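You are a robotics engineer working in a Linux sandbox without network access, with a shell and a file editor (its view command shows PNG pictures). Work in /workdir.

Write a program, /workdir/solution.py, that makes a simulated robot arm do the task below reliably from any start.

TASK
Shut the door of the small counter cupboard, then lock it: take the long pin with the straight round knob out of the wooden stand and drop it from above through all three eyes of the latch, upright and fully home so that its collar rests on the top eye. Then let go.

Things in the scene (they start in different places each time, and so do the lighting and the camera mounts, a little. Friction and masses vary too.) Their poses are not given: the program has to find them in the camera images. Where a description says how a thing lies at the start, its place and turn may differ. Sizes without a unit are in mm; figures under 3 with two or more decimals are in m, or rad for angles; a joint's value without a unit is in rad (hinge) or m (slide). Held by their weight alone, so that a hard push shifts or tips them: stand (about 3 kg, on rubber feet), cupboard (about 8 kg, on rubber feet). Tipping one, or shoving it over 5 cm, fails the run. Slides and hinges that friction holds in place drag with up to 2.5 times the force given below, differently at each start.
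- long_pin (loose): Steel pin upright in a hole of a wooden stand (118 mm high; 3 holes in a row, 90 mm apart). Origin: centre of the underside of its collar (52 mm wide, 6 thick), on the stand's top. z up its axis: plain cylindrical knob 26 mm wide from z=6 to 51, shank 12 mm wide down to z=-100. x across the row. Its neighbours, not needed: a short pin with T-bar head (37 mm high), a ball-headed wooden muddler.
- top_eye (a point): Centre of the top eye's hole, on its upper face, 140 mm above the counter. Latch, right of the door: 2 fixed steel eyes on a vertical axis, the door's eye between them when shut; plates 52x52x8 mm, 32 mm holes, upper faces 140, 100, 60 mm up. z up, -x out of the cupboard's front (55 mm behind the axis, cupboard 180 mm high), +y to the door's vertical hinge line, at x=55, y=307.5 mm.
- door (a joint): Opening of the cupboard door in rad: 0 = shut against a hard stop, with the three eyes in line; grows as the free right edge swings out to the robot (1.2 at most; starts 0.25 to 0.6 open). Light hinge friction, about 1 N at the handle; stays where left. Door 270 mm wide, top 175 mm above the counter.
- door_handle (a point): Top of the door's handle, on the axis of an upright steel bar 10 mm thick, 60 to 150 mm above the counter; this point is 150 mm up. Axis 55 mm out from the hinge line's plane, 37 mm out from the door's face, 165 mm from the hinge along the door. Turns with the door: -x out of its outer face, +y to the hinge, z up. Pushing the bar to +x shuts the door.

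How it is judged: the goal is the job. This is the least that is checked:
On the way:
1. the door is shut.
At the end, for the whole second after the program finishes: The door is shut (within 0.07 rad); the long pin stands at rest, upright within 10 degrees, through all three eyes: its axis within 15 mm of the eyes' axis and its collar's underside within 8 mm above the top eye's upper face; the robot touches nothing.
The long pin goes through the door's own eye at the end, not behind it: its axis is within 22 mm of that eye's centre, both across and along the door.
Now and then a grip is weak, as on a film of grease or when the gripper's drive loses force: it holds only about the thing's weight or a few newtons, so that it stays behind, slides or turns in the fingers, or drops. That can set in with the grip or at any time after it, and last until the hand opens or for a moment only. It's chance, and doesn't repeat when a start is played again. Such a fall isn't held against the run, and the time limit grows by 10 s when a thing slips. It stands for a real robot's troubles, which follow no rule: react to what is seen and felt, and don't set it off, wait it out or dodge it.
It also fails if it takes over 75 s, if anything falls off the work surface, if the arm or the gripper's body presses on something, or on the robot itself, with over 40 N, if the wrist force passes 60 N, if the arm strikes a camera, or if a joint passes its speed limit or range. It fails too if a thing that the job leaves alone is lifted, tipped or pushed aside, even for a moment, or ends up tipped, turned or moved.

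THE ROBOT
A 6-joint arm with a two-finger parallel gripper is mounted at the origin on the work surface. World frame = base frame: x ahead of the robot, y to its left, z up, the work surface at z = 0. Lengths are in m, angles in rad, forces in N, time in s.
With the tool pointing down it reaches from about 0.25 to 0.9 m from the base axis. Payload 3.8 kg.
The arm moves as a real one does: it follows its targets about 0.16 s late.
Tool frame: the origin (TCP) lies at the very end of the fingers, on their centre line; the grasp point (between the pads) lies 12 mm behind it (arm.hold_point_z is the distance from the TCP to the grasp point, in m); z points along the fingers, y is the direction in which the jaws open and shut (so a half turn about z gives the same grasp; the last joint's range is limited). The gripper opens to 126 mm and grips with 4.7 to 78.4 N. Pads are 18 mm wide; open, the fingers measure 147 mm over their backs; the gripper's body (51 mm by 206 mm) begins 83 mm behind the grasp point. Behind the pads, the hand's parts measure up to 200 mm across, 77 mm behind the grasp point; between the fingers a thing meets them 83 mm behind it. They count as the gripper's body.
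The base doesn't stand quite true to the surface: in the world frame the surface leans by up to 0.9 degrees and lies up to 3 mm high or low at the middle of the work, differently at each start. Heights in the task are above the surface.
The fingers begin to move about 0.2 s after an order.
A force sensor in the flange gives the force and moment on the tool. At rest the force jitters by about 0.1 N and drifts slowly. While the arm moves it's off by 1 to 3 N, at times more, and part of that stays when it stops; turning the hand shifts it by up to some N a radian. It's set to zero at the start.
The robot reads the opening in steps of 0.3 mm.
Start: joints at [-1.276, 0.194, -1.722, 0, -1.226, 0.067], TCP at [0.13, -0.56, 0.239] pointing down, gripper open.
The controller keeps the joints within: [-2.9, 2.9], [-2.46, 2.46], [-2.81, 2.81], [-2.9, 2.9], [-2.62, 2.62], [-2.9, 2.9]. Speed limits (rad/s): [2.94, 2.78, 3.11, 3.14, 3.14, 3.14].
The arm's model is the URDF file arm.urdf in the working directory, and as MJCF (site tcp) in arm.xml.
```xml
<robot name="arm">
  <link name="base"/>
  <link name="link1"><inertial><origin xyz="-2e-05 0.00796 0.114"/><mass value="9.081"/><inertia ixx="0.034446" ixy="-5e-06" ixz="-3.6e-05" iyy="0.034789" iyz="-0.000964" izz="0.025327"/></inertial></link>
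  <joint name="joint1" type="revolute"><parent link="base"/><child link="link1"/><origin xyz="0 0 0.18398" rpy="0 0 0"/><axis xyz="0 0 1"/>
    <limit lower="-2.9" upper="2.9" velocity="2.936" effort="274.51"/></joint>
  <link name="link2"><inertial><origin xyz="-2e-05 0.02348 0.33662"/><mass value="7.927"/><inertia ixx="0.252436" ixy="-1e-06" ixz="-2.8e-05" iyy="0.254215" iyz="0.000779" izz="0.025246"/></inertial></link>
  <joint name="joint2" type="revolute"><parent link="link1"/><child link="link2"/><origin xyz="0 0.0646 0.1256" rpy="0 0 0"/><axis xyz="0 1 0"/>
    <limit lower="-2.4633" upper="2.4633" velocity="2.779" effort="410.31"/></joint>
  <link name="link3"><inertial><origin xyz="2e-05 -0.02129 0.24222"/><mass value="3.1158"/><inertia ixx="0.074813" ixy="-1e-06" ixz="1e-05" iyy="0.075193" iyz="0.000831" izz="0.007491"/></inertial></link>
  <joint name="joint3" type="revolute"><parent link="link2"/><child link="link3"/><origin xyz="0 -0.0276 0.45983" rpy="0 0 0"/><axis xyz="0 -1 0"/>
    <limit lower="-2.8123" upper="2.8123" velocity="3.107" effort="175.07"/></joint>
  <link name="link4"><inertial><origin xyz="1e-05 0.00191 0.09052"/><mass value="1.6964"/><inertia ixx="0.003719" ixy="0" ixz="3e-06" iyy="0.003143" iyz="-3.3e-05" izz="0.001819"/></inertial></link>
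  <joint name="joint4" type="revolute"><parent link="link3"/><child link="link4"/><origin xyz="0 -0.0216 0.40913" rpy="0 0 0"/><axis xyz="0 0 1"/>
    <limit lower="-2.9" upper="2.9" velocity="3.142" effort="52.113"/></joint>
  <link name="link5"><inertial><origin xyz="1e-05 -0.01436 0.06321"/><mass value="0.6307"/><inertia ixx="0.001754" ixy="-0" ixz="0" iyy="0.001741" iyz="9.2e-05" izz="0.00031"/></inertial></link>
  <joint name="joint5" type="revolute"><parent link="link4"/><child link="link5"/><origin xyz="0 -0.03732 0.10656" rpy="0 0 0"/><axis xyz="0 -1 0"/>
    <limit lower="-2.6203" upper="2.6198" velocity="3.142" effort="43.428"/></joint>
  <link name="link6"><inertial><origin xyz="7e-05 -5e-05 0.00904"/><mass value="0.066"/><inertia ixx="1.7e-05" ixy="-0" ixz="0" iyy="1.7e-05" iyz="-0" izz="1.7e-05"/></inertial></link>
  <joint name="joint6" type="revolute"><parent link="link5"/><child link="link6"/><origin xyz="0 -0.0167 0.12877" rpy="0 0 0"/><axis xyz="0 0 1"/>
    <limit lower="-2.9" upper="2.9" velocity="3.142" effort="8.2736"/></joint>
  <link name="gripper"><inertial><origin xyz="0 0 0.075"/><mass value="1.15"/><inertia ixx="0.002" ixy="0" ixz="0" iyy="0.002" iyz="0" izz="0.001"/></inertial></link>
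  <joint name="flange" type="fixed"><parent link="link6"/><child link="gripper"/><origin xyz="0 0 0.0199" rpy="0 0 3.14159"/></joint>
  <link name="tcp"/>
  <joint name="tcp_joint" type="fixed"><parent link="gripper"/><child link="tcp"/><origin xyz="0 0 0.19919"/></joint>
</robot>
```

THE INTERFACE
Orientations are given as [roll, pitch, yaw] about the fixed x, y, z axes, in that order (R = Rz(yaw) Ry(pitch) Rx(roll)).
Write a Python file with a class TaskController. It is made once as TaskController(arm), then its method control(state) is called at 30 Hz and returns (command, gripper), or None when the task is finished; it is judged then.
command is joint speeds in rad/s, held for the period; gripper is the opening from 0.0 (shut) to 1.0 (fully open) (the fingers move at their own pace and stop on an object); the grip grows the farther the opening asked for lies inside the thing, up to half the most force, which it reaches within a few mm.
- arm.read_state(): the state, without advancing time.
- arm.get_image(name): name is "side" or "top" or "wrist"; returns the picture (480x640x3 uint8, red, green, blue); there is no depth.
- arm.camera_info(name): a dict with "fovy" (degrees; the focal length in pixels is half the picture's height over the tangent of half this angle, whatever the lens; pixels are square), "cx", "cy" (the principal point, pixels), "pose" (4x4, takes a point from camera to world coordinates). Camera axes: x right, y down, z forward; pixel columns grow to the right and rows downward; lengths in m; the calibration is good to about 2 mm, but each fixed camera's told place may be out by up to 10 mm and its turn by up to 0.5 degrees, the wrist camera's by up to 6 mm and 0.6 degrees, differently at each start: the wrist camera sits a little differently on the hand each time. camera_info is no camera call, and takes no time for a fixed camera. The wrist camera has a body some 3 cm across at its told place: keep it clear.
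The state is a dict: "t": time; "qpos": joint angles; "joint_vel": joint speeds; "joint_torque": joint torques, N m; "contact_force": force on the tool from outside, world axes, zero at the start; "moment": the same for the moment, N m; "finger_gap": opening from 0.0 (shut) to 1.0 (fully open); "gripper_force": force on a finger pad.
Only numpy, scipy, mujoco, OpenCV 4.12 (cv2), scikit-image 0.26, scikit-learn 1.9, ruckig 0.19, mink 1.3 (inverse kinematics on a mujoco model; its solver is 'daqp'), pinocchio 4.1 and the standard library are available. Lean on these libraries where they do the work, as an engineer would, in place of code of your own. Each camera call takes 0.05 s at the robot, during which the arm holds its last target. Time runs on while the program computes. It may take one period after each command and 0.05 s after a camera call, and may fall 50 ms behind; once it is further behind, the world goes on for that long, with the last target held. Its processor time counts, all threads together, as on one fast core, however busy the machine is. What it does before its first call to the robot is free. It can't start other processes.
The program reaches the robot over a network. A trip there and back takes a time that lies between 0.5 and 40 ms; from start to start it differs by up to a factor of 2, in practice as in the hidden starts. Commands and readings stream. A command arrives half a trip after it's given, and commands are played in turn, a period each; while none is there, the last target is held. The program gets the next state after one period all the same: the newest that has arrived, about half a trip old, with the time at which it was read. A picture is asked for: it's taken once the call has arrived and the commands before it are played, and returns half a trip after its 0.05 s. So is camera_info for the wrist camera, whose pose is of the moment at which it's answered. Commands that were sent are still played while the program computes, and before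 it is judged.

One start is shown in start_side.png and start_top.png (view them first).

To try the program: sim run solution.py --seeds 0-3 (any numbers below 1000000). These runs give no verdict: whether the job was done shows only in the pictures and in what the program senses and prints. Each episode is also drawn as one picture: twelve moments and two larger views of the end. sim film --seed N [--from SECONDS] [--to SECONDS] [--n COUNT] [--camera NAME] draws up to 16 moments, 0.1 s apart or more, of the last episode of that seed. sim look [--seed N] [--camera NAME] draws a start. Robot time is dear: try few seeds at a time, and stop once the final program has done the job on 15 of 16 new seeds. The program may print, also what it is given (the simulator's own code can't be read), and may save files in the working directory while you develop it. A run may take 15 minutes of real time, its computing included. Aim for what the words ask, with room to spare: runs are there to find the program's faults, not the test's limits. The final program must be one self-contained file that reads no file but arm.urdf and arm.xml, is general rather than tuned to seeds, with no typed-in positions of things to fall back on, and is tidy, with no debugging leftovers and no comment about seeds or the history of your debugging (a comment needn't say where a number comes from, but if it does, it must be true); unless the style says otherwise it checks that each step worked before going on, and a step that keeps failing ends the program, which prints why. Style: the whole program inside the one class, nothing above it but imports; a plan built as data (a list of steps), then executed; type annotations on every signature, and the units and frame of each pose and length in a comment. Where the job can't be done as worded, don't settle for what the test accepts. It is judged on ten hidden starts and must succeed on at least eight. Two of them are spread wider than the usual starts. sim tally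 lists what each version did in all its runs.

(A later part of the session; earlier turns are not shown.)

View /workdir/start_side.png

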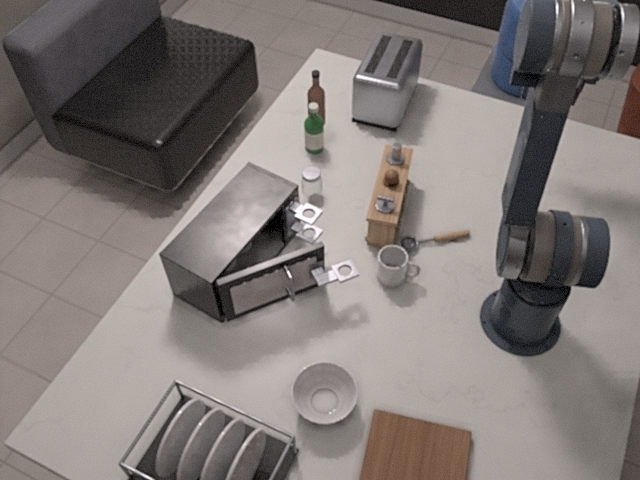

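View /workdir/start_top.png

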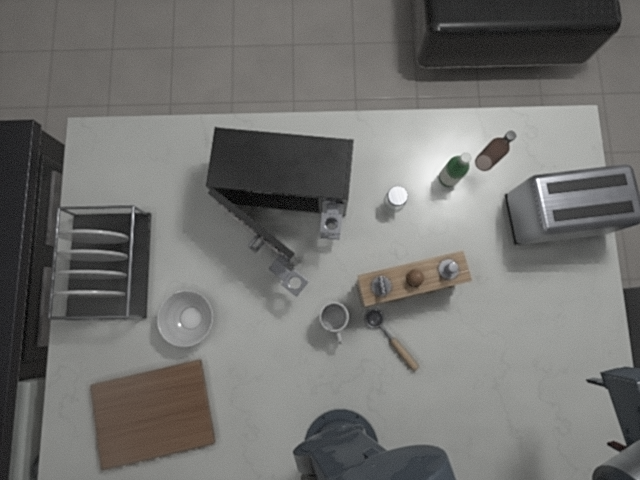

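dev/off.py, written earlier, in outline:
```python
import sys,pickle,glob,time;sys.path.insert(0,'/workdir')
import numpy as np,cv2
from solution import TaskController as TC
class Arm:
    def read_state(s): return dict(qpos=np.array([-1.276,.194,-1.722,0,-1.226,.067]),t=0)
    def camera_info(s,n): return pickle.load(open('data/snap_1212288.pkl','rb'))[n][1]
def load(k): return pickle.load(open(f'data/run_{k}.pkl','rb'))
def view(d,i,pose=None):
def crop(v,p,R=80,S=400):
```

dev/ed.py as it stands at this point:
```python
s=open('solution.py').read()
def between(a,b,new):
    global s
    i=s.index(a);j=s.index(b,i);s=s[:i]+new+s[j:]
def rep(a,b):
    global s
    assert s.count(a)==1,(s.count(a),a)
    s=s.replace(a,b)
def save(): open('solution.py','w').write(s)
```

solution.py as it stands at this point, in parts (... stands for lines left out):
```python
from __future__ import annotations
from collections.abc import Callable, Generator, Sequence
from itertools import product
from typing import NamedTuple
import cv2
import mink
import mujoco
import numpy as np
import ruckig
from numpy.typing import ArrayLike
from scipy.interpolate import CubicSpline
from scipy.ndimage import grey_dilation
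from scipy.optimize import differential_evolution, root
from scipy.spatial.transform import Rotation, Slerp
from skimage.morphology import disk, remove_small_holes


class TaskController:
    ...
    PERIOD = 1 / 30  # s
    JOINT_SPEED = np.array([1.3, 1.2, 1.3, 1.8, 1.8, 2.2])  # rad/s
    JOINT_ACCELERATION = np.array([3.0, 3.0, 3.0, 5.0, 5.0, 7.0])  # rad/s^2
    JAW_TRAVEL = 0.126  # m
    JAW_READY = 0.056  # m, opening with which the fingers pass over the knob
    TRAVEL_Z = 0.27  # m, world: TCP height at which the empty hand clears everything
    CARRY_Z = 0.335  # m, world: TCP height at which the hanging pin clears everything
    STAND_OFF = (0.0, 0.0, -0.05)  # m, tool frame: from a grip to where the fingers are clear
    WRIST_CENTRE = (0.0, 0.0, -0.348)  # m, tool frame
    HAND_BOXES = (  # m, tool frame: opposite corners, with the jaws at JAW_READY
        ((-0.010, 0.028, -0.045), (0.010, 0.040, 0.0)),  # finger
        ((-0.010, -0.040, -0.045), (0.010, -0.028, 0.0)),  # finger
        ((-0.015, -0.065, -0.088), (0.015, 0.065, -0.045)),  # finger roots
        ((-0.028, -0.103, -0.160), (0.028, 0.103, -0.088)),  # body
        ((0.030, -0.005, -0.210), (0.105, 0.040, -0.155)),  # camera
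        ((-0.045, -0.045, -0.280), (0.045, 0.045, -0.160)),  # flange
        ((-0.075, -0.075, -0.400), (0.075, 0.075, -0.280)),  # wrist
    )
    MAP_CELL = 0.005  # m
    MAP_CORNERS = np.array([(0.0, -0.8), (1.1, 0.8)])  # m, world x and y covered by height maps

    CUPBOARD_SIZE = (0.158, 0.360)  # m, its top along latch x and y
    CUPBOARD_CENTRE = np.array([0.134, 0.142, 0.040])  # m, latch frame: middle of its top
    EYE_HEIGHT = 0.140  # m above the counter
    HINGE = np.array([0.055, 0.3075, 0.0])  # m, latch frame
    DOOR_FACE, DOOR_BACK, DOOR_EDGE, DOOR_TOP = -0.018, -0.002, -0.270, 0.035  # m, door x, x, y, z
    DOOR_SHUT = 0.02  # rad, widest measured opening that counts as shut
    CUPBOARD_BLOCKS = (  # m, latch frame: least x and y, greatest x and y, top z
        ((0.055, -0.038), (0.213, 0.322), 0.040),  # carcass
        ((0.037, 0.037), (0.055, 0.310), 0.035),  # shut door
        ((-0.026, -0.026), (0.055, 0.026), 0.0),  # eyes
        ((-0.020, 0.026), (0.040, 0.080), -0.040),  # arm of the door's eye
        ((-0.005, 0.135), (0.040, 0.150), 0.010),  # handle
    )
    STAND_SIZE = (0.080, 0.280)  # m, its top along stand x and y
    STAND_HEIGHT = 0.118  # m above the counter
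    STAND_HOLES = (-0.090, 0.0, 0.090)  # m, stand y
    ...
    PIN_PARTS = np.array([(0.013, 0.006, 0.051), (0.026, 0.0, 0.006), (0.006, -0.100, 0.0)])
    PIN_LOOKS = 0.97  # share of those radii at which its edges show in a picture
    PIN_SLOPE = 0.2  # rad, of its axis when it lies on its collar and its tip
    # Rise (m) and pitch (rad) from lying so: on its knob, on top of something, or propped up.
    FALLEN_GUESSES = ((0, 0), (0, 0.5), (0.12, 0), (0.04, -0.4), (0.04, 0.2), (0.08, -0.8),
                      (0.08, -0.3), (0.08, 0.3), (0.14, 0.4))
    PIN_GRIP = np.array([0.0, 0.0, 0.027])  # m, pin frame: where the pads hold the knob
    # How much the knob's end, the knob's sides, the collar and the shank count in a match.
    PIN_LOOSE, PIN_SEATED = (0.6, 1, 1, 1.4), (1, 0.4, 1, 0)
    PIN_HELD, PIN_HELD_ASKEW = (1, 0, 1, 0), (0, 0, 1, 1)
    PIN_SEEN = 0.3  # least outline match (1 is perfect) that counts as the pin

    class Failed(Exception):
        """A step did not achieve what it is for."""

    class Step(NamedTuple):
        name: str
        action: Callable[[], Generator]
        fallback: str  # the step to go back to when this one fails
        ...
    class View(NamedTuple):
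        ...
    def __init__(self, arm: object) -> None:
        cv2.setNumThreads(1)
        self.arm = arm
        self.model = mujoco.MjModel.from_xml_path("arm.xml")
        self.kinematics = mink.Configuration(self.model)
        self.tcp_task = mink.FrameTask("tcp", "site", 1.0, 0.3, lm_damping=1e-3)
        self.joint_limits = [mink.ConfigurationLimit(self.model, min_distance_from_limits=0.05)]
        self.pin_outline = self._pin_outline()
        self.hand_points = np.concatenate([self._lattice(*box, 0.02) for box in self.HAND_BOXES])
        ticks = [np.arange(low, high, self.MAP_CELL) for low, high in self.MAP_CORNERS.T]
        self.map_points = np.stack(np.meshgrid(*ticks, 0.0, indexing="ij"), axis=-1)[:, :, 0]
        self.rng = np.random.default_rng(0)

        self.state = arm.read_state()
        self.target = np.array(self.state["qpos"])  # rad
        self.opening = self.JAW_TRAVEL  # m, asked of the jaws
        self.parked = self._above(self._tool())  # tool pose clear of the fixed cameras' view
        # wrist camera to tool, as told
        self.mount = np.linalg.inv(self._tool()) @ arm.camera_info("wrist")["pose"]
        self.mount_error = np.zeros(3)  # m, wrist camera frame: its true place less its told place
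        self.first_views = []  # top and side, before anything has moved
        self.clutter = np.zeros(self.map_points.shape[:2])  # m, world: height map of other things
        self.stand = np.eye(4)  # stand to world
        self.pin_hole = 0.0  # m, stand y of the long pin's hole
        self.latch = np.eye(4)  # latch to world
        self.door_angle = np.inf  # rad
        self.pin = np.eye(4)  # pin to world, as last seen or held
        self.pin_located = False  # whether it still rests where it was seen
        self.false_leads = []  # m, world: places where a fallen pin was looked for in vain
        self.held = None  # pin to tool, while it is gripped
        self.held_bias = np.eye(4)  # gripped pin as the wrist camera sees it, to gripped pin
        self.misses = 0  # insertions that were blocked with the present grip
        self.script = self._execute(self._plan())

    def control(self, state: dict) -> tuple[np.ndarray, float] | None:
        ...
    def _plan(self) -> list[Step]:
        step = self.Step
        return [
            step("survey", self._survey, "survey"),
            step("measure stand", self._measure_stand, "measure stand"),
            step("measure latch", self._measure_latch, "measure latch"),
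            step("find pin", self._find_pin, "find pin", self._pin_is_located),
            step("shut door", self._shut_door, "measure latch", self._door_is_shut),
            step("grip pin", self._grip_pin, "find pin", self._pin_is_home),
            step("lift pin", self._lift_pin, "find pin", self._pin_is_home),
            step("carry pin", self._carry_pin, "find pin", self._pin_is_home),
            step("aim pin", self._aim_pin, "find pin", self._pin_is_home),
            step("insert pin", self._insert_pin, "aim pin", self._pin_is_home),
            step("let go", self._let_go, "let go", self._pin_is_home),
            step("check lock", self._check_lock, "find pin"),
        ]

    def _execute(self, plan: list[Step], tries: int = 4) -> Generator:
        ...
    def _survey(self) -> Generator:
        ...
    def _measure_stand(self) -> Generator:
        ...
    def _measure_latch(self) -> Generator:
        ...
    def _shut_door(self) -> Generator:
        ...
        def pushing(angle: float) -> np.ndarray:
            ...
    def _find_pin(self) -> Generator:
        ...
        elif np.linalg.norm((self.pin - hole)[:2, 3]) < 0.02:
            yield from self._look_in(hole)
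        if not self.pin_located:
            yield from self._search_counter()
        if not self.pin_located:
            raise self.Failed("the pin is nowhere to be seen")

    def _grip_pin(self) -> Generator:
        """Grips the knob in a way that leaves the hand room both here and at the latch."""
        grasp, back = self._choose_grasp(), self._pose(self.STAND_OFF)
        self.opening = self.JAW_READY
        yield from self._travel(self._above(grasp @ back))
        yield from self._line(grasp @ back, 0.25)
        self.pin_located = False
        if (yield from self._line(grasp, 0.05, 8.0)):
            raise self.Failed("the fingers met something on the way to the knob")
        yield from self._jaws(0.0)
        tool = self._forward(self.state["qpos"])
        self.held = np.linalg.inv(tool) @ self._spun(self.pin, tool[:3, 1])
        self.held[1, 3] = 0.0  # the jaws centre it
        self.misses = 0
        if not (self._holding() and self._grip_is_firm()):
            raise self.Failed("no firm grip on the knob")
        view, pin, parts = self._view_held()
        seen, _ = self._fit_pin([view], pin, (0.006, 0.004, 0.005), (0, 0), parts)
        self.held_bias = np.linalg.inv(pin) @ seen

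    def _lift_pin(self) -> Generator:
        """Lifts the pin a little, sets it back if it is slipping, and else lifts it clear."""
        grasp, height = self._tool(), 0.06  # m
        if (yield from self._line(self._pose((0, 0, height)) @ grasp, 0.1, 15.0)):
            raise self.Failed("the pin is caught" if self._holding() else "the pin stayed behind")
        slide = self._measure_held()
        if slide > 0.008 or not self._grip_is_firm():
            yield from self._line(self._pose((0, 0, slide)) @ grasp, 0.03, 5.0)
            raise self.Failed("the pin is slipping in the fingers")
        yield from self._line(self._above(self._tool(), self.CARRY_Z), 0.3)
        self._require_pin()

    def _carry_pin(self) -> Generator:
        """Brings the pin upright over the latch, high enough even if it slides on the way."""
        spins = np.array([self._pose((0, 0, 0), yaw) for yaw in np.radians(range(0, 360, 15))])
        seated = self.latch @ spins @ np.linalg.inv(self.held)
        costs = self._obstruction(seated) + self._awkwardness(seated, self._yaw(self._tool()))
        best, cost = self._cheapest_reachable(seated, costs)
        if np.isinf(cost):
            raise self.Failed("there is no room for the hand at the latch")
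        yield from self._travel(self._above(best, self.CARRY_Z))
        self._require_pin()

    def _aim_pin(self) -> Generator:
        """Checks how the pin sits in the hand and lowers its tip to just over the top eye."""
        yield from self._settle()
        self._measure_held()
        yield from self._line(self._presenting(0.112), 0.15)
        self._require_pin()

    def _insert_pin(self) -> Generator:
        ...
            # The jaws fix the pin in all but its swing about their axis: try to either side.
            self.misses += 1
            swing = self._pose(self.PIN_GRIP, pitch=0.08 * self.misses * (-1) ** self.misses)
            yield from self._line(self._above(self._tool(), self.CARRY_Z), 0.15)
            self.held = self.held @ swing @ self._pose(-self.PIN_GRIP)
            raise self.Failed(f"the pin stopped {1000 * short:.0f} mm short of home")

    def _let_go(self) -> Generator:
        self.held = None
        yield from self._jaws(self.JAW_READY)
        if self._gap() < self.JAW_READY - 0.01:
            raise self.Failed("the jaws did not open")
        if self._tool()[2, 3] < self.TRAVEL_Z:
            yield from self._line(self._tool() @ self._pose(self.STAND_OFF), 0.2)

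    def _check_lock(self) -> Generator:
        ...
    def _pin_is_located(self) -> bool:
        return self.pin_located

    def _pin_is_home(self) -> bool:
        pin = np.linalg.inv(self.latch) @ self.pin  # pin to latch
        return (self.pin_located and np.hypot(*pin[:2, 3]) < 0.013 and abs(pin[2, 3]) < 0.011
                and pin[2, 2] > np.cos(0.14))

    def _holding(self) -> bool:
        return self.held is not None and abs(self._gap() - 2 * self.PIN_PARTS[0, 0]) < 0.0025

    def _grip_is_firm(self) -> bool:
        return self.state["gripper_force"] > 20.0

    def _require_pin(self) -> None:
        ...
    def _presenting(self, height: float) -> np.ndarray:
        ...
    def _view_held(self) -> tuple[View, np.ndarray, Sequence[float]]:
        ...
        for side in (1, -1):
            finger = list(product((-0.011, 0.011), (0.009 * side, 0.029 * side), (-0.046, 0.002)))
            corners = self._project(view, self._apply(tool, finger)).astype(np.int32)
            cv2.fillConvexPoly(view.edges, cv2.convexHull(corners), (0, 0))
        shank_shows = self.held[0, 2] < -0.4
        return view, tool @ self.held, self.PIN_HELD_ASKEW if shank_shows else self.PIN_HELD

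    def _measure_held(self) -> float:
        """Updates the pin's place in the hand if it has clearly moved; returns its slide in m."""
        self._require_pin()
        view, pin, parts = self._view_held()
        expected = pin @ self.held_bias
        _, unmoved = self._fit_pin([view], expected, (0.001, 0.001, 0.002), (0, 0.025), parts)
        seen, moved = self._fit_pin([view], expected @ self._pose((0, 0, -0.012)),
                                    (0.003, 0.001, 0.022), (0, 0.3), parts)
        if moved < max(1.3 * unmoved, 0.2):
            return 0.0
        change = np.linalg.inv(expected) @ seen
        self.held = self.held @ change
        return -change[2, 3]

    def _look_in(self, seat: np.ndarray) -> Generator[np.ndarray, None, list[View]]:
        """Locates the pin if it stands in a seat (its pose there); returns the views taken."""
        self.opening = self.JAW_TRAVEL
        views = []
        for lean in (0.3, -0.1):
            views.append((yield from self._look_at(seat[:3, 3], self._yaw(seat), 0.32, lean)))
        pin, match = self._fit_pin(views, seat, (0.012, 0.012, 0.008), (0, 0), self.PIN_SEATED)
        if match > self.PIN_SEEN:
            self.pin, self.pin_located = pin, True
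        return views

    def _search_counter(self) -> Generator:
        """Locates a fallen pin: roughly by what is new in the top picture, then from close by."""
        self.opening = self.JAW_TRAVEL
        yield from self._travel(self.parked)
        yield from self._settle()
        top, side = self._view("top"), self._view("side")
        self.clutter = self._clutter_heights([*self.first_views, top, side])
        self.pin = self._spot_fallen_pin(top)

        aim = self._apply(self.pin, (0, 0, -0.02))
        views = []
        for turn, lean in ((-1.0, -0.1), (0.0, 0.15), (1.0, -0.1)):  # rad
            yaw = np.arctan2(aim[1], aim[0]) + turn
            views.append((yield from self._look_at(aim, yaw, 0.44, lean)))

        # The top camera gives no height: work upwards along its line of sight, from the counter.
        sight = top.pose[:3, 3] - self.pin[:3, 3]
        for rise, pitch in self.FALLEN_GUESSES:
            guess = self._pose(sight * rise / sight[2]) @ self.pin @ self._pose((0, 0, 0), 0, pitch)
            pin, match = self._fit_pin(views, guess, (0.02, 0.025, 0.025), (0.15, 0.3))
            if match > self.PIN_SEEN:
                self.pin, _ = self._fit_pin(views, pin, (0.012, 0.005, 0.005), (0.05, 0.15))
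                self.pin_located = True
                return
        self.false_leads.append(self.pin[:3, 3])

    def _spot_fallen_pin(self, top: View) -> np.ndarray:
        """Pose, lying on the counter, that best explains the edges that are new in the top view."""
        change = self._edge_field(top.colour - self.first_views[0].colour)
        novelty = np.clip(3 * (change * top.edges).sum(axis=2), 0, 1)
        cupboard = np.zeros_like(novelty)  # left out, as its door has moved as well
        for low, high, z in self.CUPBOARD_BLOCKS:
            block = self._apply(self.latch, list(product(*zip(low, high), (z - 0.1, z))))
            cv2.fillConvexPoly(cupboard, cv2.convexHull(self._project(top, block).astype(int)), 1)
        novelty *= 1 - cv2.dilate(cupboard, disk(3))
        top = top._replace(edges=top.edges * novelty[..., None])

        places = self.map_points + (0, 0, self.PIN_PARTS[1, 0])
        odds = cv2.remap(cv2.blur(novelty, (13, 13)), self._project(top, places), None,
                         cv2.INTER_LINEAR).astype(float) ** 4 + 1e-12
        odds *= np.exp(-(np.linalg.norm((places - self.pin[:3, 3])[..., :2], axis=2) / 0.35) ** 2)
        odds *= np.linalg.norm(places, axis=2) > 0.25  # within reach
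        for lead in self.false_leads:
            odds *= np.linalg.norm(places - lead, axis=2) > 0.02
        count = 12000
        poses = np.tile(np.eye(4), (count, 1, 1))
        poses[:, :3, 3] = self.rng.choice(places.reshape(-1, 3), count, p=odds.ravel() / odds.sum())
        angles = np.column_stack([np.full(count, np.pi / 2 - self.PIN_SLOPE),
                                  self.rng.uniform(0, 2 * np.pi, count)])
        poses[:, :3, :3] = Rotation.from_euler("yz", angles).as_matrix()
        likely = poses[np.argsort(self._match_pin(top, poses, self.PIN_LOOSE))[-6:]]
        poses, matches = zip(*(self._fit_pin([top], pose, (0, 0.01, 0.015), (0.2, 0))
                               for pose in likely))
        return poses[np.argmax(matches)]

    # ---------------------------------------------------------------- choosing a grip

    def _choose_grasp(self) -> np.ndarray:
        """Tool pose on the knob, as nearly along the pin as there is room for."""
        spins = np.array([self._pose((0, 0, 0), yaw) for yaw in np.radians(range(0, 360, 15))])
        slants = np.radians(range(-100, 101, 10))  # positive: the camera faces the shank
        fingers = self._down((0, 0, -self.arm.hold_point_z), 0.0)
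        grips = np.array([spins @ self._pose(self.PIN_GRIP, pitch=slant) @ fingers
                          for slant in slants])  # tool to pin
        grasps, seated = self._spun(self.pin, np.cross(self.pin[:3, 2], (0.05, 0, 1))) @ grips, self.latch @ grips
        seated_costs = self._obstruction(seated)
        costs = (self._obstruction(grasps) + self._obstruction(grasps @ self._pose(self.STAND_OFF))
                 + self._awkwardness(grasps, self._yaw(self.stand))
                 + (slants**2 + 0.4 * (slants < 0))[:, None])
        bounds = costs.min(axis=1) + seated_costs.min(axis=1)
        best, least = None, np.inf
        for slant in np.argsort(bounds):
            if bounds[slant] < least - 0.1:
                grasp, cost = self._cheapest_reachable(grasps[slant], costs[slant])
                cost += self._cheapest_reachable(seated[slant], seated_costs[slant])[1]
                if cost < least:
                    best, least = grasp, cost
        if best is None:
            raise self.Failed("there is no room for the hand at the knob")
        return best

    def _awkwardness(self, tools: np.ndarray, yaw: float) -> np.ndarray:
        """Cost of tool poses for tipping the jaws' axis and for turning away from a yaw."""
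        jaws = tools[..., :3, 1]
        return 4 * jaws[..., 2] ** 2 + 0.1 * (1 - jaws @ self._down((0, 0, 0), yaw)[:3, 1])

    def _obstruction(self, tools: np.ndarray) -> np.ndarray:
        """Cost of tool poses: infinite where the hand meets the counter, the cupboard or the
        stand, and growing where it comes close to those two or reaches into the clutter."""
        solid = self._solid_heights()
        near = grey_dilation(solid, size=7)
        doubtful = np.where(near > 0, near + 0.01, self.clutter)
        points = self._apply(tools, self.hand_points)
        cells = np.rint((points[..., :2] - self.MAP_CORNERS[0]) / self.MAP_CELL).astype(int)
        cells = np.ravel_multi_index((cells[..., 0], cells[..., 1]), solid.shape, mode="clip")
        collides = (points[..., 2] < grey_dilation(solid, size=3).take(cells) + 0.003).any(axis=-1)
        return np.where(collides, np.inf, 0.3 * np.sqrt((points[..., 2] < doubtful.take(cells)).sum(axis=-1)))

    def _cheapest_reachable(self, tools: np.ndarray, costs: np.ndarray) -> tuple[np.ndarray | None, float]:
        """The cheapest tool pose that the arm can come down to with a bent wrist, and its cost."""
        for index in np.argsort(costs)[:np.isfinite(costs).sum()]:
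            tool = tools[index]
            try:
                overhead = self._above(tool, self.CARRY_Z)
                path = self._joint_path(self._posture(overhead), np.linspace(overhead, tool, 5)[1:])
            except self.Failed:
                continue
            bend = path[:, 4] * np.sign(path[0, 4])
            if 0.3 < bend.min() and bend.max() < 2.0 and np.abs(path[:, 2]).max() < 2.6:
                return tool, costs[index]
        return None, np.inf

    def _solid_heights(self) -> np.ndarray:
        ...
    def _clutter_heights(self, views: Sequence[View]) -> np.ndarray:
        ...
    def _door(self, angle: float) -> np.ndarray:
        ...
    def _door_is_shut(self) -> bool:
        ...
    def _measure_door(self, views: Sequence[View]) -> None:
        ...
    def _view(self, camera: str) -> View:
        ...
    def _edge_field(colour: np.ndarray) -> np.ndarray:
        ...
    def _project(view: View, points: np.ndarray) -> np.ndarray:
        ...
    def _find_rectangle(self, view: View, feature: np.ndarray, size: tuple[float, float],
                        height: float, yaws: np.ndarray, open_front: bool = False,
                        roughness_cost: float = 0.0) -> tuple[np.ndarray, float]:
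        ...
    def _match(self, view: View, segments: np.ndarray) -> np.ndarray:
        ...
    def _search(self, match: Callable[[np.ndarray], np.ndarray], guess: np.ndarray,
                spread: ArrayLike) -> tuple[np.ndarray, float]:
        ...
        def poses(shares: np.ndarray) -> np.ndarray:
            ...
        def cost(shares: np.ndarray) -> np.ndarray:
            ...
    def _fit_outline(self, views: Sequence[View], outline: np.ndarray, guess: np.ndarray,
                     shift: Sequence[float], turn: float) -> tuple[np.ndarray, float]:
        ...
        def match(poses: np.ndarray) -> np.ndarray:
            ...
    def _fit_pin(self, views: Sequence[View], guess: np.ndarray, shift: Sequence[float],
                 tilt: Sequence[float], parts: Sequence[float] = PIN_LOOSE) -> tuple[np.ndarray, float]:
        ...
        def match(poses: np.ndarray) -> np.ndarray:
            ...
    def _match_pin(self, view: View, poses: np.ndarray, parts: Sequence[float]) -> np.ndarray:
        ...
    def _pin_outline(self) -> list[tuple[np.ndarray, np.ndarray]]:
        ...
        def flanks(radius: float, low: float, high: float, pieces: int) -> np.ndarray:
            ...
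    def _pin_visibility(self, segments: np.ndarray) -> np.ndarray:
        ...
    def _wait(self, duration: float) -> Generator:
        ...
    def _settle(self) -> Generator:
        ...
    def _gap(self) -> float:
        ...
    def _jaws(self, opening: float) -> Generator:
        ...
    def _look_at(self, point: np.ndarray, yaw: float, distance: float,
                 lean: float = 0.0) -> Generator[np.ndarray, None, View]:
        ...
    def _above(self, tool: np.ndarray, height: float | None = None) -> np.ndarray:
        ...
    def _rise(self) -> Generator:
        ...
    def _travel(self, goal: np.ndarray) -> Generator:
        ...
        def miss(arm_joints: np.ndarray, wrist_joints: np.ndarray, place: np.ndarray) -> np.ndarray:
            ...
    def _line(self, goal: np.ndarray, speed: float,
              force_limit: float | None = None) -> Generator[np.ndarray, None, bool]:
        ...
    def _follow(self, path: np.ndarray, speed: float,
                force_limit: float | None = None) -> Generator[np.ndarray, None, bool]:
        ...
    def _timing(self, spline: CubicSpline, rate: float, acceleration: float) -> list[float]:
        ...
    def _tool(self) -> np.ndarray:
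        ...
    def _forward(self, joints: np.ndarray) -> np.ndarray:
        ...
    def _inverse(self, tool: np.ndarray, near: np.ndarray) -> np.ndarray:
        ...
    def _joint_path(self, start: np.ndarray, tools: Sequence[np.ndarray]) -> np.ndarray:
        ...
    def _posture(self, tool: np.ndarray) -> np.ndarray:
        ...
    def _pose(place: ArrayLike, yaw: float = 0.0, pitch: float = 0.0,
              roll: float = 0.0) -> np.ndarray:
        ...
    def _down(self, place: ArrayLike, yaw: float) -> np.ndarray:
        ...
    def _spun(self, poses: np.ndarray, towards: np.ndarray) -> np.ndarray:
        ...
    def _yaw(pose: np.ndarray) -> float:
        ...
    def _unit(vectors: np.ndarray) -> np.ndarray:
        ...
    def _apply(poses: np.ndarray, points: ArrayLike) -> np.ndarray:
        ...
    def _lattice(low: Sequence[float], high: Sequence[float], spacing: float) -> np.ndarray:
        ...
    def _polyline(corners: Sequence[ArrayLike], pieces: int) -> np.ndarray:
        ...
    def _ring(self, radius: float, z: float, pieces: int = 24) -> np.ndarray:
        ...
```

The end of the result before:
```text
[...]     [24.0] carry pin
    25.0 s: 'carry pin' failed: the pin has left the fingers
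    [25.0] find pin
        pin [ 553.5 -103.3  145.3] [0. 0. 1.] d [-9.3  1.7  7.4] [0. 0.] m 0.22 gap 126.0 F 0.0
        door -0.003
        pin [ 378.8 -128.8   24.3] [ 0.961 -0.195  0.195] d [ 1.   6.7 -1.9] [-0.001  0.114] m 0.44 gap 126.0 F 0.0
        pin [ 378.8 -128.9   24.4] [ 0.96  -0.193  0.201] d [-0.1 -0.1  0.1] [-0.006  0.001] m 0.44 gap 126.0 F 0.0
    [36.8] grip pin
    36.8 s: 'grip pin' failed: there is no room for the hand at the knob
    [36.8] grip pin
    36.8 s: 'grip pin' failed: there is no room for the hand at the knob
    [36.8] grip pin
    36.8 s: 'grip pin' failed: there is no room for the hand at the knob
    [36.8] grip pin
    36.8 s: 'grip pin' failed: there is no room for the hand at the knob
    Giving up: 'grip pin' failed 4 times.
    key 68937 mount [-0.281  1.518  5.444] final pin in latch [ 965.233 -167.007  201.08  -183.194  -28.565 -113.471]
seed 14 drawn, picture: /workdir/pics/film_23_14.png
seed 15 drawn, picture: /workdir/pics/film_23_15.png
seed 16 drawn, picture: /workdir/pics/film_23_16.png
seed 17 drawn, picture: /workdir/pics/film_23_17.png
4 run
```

```bash
cd /workdir; cat > dev/t10.py <<'E'
import sys;sys.path.insert(0,'dev')
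from off import *
I=[]
for k in(61921,71582,1308,68937):
    d=load(k);c=[c for c in d['calls'] if len(c[1])==3][-1];I.append(crop(view(d,c[1][1]),c[4],200,480))
d=load(1308);cs=[c for c in d['calls'] if len(c[1])==1 and d['views'][c[1][0]][1]=='wrist'][3:]
for c in [cs[0]]+cs[2::2]: I.append(crop(view(d,c[1][0]),c[4],220,480))
tile(I,4)
E
python dev/t10.py
```

View /workdir/dev/m.png

View /workdir/pics/film_23_16.png

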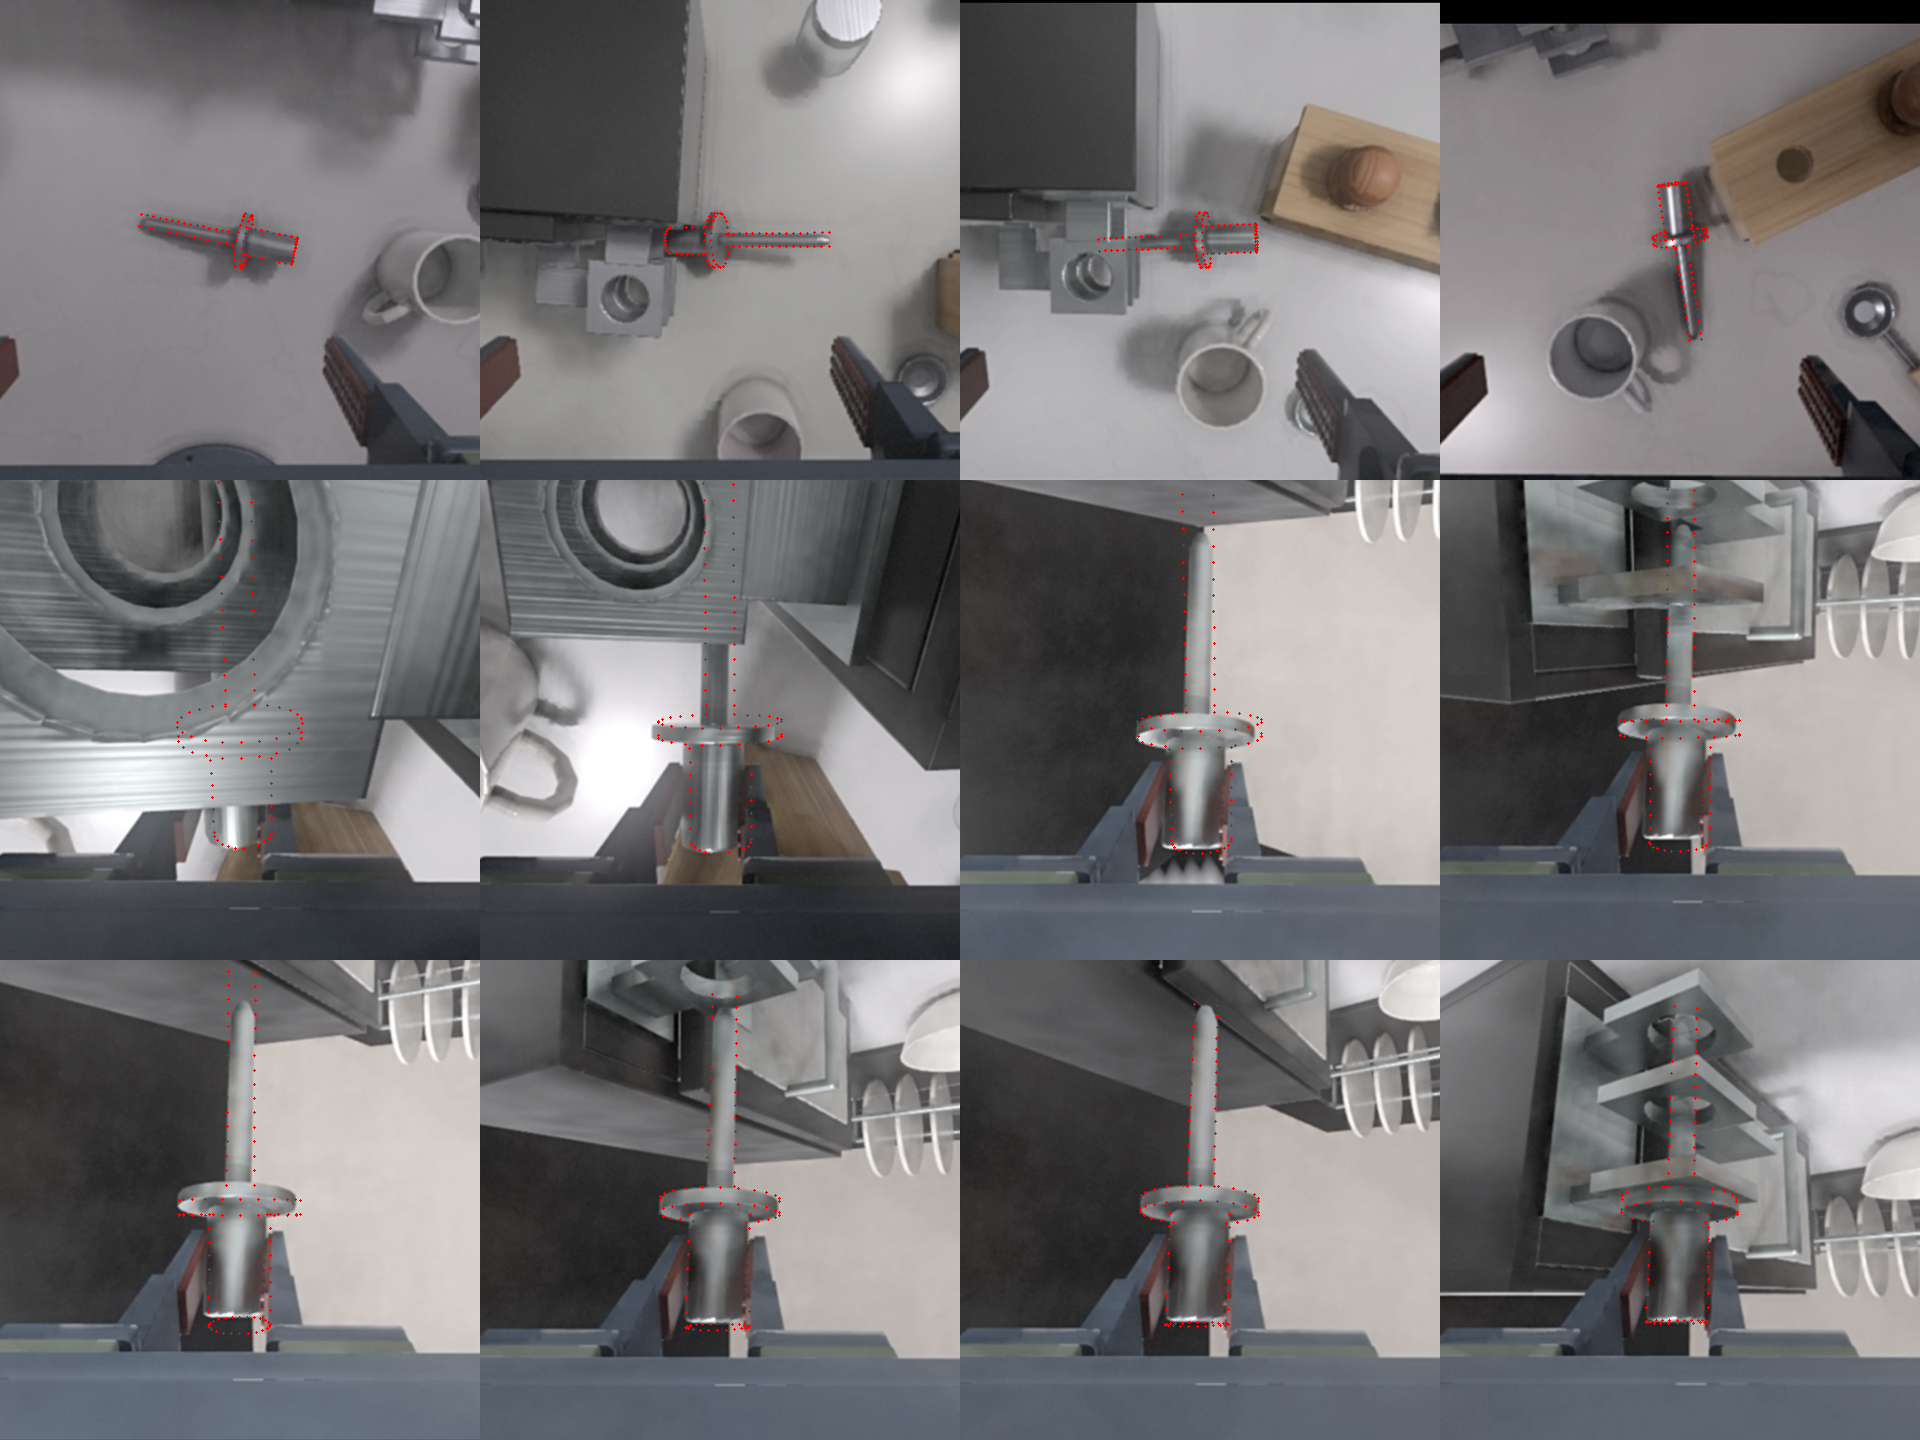

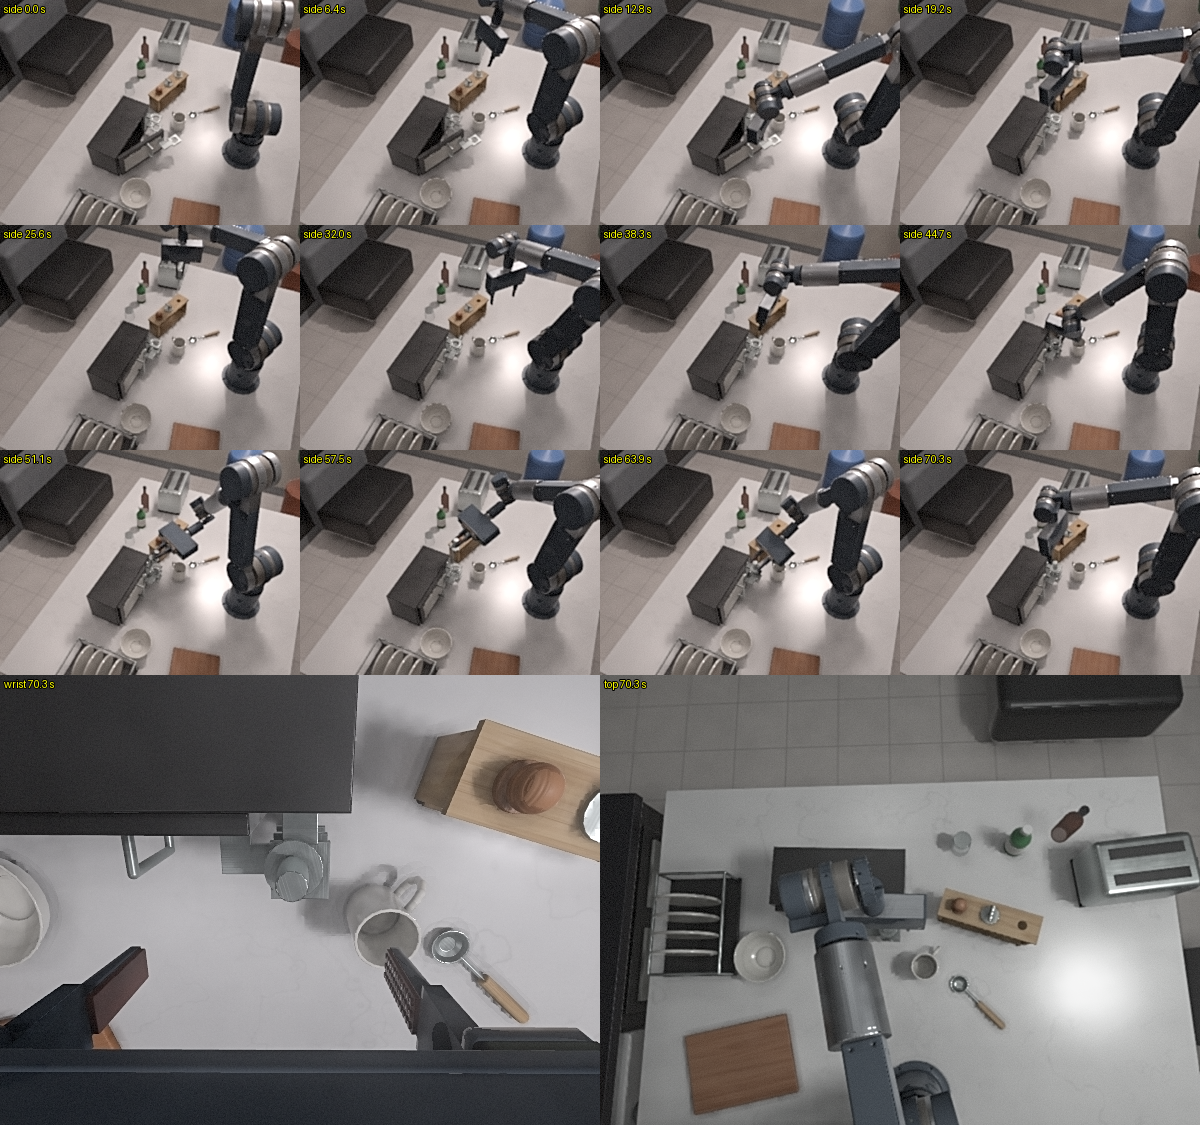

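```bash
cd /workdir; python - <<'E'
import sys;sys.path.insert(0,'dev')
from ed import *
rep("import grey_dilation","import distance_transform_edt, grey_dilation")
rep("((0.030, -0.005, -0.210), (0.105, 0.040, -0.155)),  # camera","((0.030, -0.012, -0.210), (0.112, 0.048, -0.150)),  # camera, with room to spare")
rep("(0, 0, 1, 1)\n","(0.5, 0, 1, 1)\n")
rep("""            step("grip pin",""","""            step("free pin", self._free_pin, "find pin", self._knob_has_room),
            step("grip pin",""")
between("    def _grip_pin","    def _carry_pin",'''    def _free_pin(self) -> Generator:
        """Takes a fallen pin whose knob is hemmed in by its shank, and lays it in the open."""
        grasp, cost = min((self._choose_grasp((0, 0, z), False) for z in self.PIN_SHANK_GRIPS),
                          key=itemgetter(1))
        if np.isinf(cost):
            raise self.Failed("there is no room for the hand where the pin lies")
        yield from self._take(grasp)
        yield from self._slide_out()
        if (yield from self._line(self._above(self._tool()), 0.2, 15.0)):
            raise self.Failed("the pin did not come along")
        laid = self._pose((*self._open_place(), grasp[2, 3] - self.pin_rest + 0.026))
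        laid[:3, :3] = grasp[:3, :3]
        yield from self._travel(self._above(laid))
        yield from self._line(self._pose((0, 0, 0.012)) @ laid, 0.35)
        yield from self._line(self._pose((0, 0, -0.008)) @ laid, 0.02, 4.0)
        yield from self._let_go()
        yield from self._look_closely([self._spun(self.pin, np.cross((0, 0, 1), self.pin[:3, 2]))])
        if not self.pin_located:
            raise self.Failed("the pin is not where it was laid")

    def _grip_pin(self) -> Generator:
        """Grips the knob in a way that leaves the hand room both here and at the latch."""
        grasp, _ = self._choose_grasp(self.PIN_GRIP, True)
        yield from self._take(grasp)
        view, pin, parts = self._view_held()
        seen, match = self._fit_pin([view], pin, (0.006, 0.004, 0.005), (0, 0), parts)
        self.held_bias = np.linalg.inv(pin) @ seen if match > self.PIN_SEEN_HELD else np.eye(4)
        self.misses = 0

    def _lift_pin(self) -> Generator:
        """Lifts the pin a little, sets it back if it is slipping, and else lifts it clear."""
        yield from self._slide_out()
        grasp = self._tool()
        if (yield from self._line(self._pose((0, 0, 0.06)) @ grasp, 0.1, 15.0)):
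            raise self.Failed("the pin is caught" if self._holding() else "the pin stayed behind")
        slide = -self._measure_held()[2, 3]  # m
        if slide > 0.01 or not self._grip_is_firm():
            yield from self._line(self._pose((0, 0, slide)) @ grasp, 0.03, 5.0)
            raise self.Failed("the pin is slipping in the fingers")
        yield from self._line(self._above(self._tool(), self.CARRY_Z), 0.3)
        self._require_pin()

''')
rep("""        yield from self._take(grasp)
        yield from self._slide_out()
        if (yield from self._line(self._above(self._tool()), 0.2""","""        laid = self._pose(self._open_place() - self.pin[:3, 3]) @ grasp
        yield from self._take(grasp)
        yield from self._slide_out()
        if (yield from self._line(self._above(self._tool()), 0.2""")
between("        laid = self._pose((*self._open","        yield from self._travel(self._above(laid","")
between("        self._measure_held()\n        short","    def _let_go",'''        unmoved = np.allclose(self._measure_held(), np.eye(4))
        short = (self._tool() @ self.held - self.latch)[2, 3]  # m
        if short > 0.012:
            yield from self._line(self._above(self._tool(), self.CARRY_Z), 0.15)
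            if unmoved:
                # The jaws fix the pin in all but its swing about their axis: try to either side.
                self.misses += 1
                swing = self._pose(self.PIN_GRIP, pitch=0.08 * self.misses * (-1) ** self.misses)
                self.held = self.held @ swing @ self._pose(-self.PIN_GRIP)
            raise self.Failed(f"the pin stopped {1000 * short:.0f} mm short of home")

''')
rep("    def _holding(self)",'''    def _knob_has_room(self) -> bool:
        return self._pin_is_home() or np.isfinite(self._choose_grasp(self.PIN_GRIP, True)[1])

    def _take(self, grasp: np.ndarray) -> Generator:
        """Closes the jaws on the located pin at a tool pose."""
        stand_off = grasp @ self._pose(self.STAND_OFF)
        self.opening = self.JAW_READY
        yield from self._travel(self._above(stand_off))
        yield from self._line(stand_off, 0.3)
        self.pin_located = False
        if (yield from self._line(grasp, 0.05, 8.0)):
            raise self.Failed("the fingers met something on the way to the pin")
        yield from self._jaws(0.0)
        tool = self._forward(self.state["qpos"])
        self.held = np.linalg.inv(tool) @ self._spun(self.pin, tool[:3, 1])
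        self.held[1, 3] = 0.0  # the jaws centre it
        on_knob = np.linalg.inv(self.held)[2, 3] > 0
        self.held_width = 2 * self.PIN_PARTS[0 if on_knob else 2, 0]
        if not (self._holding() and self._grip_is_firm()):
            raise self.Failed("no firm grip on the pin")

    def _slide_out(self) -> Generator:
        """Draws a gripped, lying pin sideways if part of it is under the latch or the stand."""
        if self.pin[2, 2] > 0.7:
            return
        shifts = self._lattice((-0.07, -0.07, 0.004), (0.07, 0.07, 0.004), 0.01)  # m, world
        ends = self._apply(self.pin, [(0, 0, z) for z in np.linspace(-0.1, 0.05, 16)])
        points = ends + shifts[:, None]
        roofs = self._heights_at(grey_dilation(self._solid_heights(), size=7), points)
        tools = np.array([self._pose(shift) for shift in shifts]) @ self._tool()
        costs = (self._obstruction(tools) + 20 * np.linalg.norm(shifts, axis=1)
                 + 5 * (points[..., 2] < roofs).any(axis=1))
        if np.isfinite(costs.min()):
            yield from self._line(tools[costs.argmin()], 0.06, 8.0)

    def _holding(self)''')
rep("abs(self._gap() - 2 * self.PIN_PARTS[0, 0])","abs(self._gap() - self.held_width)")
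rep("        self.held_bias = np.eye(4)  #","        self.held_width = 0.0  # m, of the pin where it is gripped\n        self.held_bias = np.eye(4)  #")
rep("that counts as the pin\n","that counts as the pin\n    PIN_SEEN_HELD = 0.2  # the same when the fingers hide part of it\n")
between("    def _measure_held","    def _look_in",'''    def _measure_held(self) -> np.ndarray:
        """Updates the pin's pose in the hand if it has clearly slid or swung. Returns the new
        pose in the frame of the old one."""
        self._require_pin()
        view, pin, parts = self._view_held()
        expected = pin @ self.held_bias
        # Held askew, the pin swings more readily, and its shank shows the swing more surely.
        askew = parts == self.PIN_HELD_ASKEW
        across, swing, doubt = ((0.008, 0.003), 0.6, 1.15) if askew else ((0.003, 0.001), 0.2, 1.4)
        _, unmoved = self._fit_pin([view], expected, (0.001, across[1], 0.003), (0, 0.035), parts)
        seen, moved = self._fit_pin([view], expected @ self._pose((0, 0, -0.012)),
                                    (*across, 0.022), (0, swing), parts)
        if moved < max(doubt * unmoved, self.PIN_SEEN_HELD):
            return np.eye(4)
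        change = np.linalg.inv(expected) @ seen
        self.held = self.held @ change
        return change

''')
between("        aim = self._apply(self.pin, (0, 0, -0.02))","    def _spot_fallen_pin",'''        # The top camera gives no height: the guesses lie along its line of sight.
        sight = top.pose[:3, 3] - self.pin[:3, 3]
        yield from self._look_closely([
            self._pose(sight * rise / sight[2]) @ self.pin @ self._pose((0, 0, 0), pitch=pitch)
            for rise, pitch in self.FALLEN_GUESSES])
        if not self.pin_located:
            self.false_leads.append(self.pin[:3, 3])

    def _look_closely(self, guesses: Sequence[np.ndarray]) -> Generator:
        """Locates a lying pin from three sides, if it is near one of the guessed poses."""
        self.opening = self.JAW_TRAVEL
        aim = self._apply(guesses[0], (0, 0, -0.02))
        bearing = np.arctan2(aim[1], aim[0])
        side = 1.0 if self.target[5] < 0 else -1.0  # rad, the one the hand is turned to
        views = []
        for turn, lean in ((side, -0.1), (0.0, 0.15), (-side, -0.1)):
            views.append((yield from self._look_at(aim, bearing + turn, 0.44, lean)))
        for guess in guesses:
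            pin, match = self._fit_pin(views, guess, (0.02, 0.025, 0.035), (0.2, 0.3))
            if match > 0.7 * self.PIN_SEEN:
                pin, match = self._fit_pin(views, pin, (0.012, 0.005, 0.008), (0.05, 0.25))
            if match > self.PIN_SEEN:
                self.pin, self.pin_located = pin, True
                return

''')
between("    def _choose_grasp","    def _awkwardness",'''    def _choose_grasp(self, place: ArrayLike, to_latch: bool) -> tuple[np.ndarray | None, float]:
        """Tool pose that grips at a place (pin frame), and its cost, infinite if there is none.
        For the latch it lies as nearly along the pin as there is room for; else it is upright."""
        slants = np.radians(range(-100, 101, 10))  # from the pin's axis; positive shows the shank
        if not to_latch:
            slants = slants[np.abs(slants) > 1.0]  # the collar is in the way of the others
        fingers = self._down((0, 0, -self.arm.hold_point_z), 0.0)
        grips = np.array([self.spins @ self._pose(place, pitch=slant) @ fingers
                          for slant in slants])  # tool to pin
        grasps, seated = self.pin @ grips, self.latch @ grips
        costs = (self._obstruction(grasps) + self._obstruction(grasps @ self._pose(self.STAND_OFF))
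                 + self._awkwardness(grasps, self._yaw(self.stand)))
        if not to_latch:
            costs += 4 * (1 + grasps[..., 2, 2])
            return self._cheapest_reachable(grasps.reshape(-1, 4, 4), costs.ravel())

        costs += (slants**2 + 0.4 * (slants < 0))[:, None]
        seated_costs = self._obstruction(seated)
        bounds = costs.min(axis=1) + seated_costs.min(axis=1)
        best, least = None, np.inf
        for slant in np.argsort(bounds):
            if bounds[slant] < least - 0.1:
                grasp, cost = self._cheapest_reachable(grasps[slant], costs[slant])
                cost += self._cheapest_reachable(seated[slant], seated_costs[slant])[1]
                if cost < least:
                    best, least = grasp, cost
        return best, least

    def _open_place(self) -> np.ndarray:
        """Where a lying pin's origin is farthest from everything, within easy reach."""
        room = distance_transform_edt(self._solid_heights() + self.clutter == 0)
        reach = np.linalg.norm(self.map_points, axis=2)
        room *= (reach > 0.4) & (reach < 0.6) & (self.map_points[..., 0] > 0.25)
        return self.map_points.reshape(-1, 3)[room.argmax()] + (0, 0, self.PIN_PARTS[1, 0])

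''')
rep("""        spins = np.array([self._pose((0, 0, 0), yaw) for yaw in np.radians(range(0, 360, 15))])
        seated = self.latch @ spins""","        seated = self.latch @ self.spins")
rep("        self.rng = np","        self.spins = np.array([self._pose((0, 0, 0), a) for a in np.radians(range(0, 360, 15))])\n        self.rng = np")
between("        cells = np.rint(","    def _cheapest",'''        hits = points[..., 2] < self._heights_at(grey_dilation(solid, size=3), points) + 0.003
        doubts = points[..., 2] < self._heights_at(doubtful, points)
        return np.where(hits.any(axis=-1), np.inf, 0.3 * np.sqrt(doubts.sum(axis=-1)))

    def _heights_at(self, heights: np.ndarray, points: np.ndarray) -> np.ndarray:
        """A height map's values under world points."""
        row, column = (np.rint((points[..., axis] - self.MAP_CORNERS[0, axis]) / self.MAP_CELL)
                       .astype(int) for axis in (0, 1))
        return heights.take(np.ravel_multi_index((row, column), heights.shape, mode="clip"))

''')
save()
s=open('dev/hook.py').read()
s=s[:s.index("    def _choose_grasp")]+'''    def _take(s,g):
        print('    grasp',g[:3,3],'z',g[:3,2],'x',g[:3,0],'q',s._posture(g));yield from super()._take(g)
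'''
open('dev/hook.py','w').write(s)
E
cat > dev/t11.py <<'E'
import sys;sys.path.insert(0,'dev')
from off import *
for k in(74188,39828,8405,61921,71582,1308,68937):
    d=load(k);T=[i for i,v in enumerate(d['views']) if v[1]=='top'];C.first_views=[view(d,0),view(d,1)];C.latch,C.stand=d['latch'],d['stand'];C.pin_hole=C.STAND_HOLES[np.argmax([c[5] for c in d['calls'][:3]])]
    i=T[1];v=view(d,i);C.clutter=C._clutter_heights(C.first_views+[v,view(d,i+1)]);C.pin=(C.latch+C.stand)/2;p=C._spot_fallen_pin(v)
    c=max([c for c in d['calls'][3:] if len(c[1])==3],key=lambda c:c[5]);C.pin=c[4] if c[5]>.3 else p
    print(k,p[:3,3],C.pin[:3,3],C._choose_grasp(C.PIN_GRIP,True)[1],[round(C._choose_grasp((0,0,z),False)[1],1) for z in C.PIN_SHANK_GRIPS],C._open_place())
E
sed -i 's/^    PIN_GRIP = .*/&\n    PIN_SHANK_GRIPS = (-0.03, -0.055, -0.08)  # m, pin z: where they may hold the shank/' solution.py; python dev/t11.py
```

```text
74188 [ 0.558 -0.206  0.025] [ 0.558 -0.206  0.025] inf [inf, inf, inf] [0.345 0.205 0.026]
39828 [ 0.415 -0.301  0.026] [ 0.413 -0.295  0.019] 3.1460349917859594 [inf, inf, inf] [ 0.265 -0.52   0.026]
8405 [ 0.555 -0.13   0.025] [ 0.562 -0.132  0.028] 7.43446013388993 [inf, inf, inf] [ 0.3   -0.5    0.026]
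61921 [0.309 0.051 0.025] [0.31  0.042 0.024] 6.4245919066118145 [np.float64(1.0), inf, inf] [ 0.255 -0.45   0.026]
71582 [ 0.499 -0.057  0.027] [ 0.503 -0.022  0.024] inf [inf, np.float64(0.7), np.float64(0.1)] [ 0.255 -0.54   0.026]
1308 [ 0.101 -0.76   0.024] [ 0.485 -0.022  0.03 ] inf [inf, inf, inf] [ 0.33  -0.5    0.026]
68937 [ 0.378 -0.135  0.026] [ 0.379 -0.129  0.024] inf [inf, inf, inf] [0.43  0.14  0.026]
```

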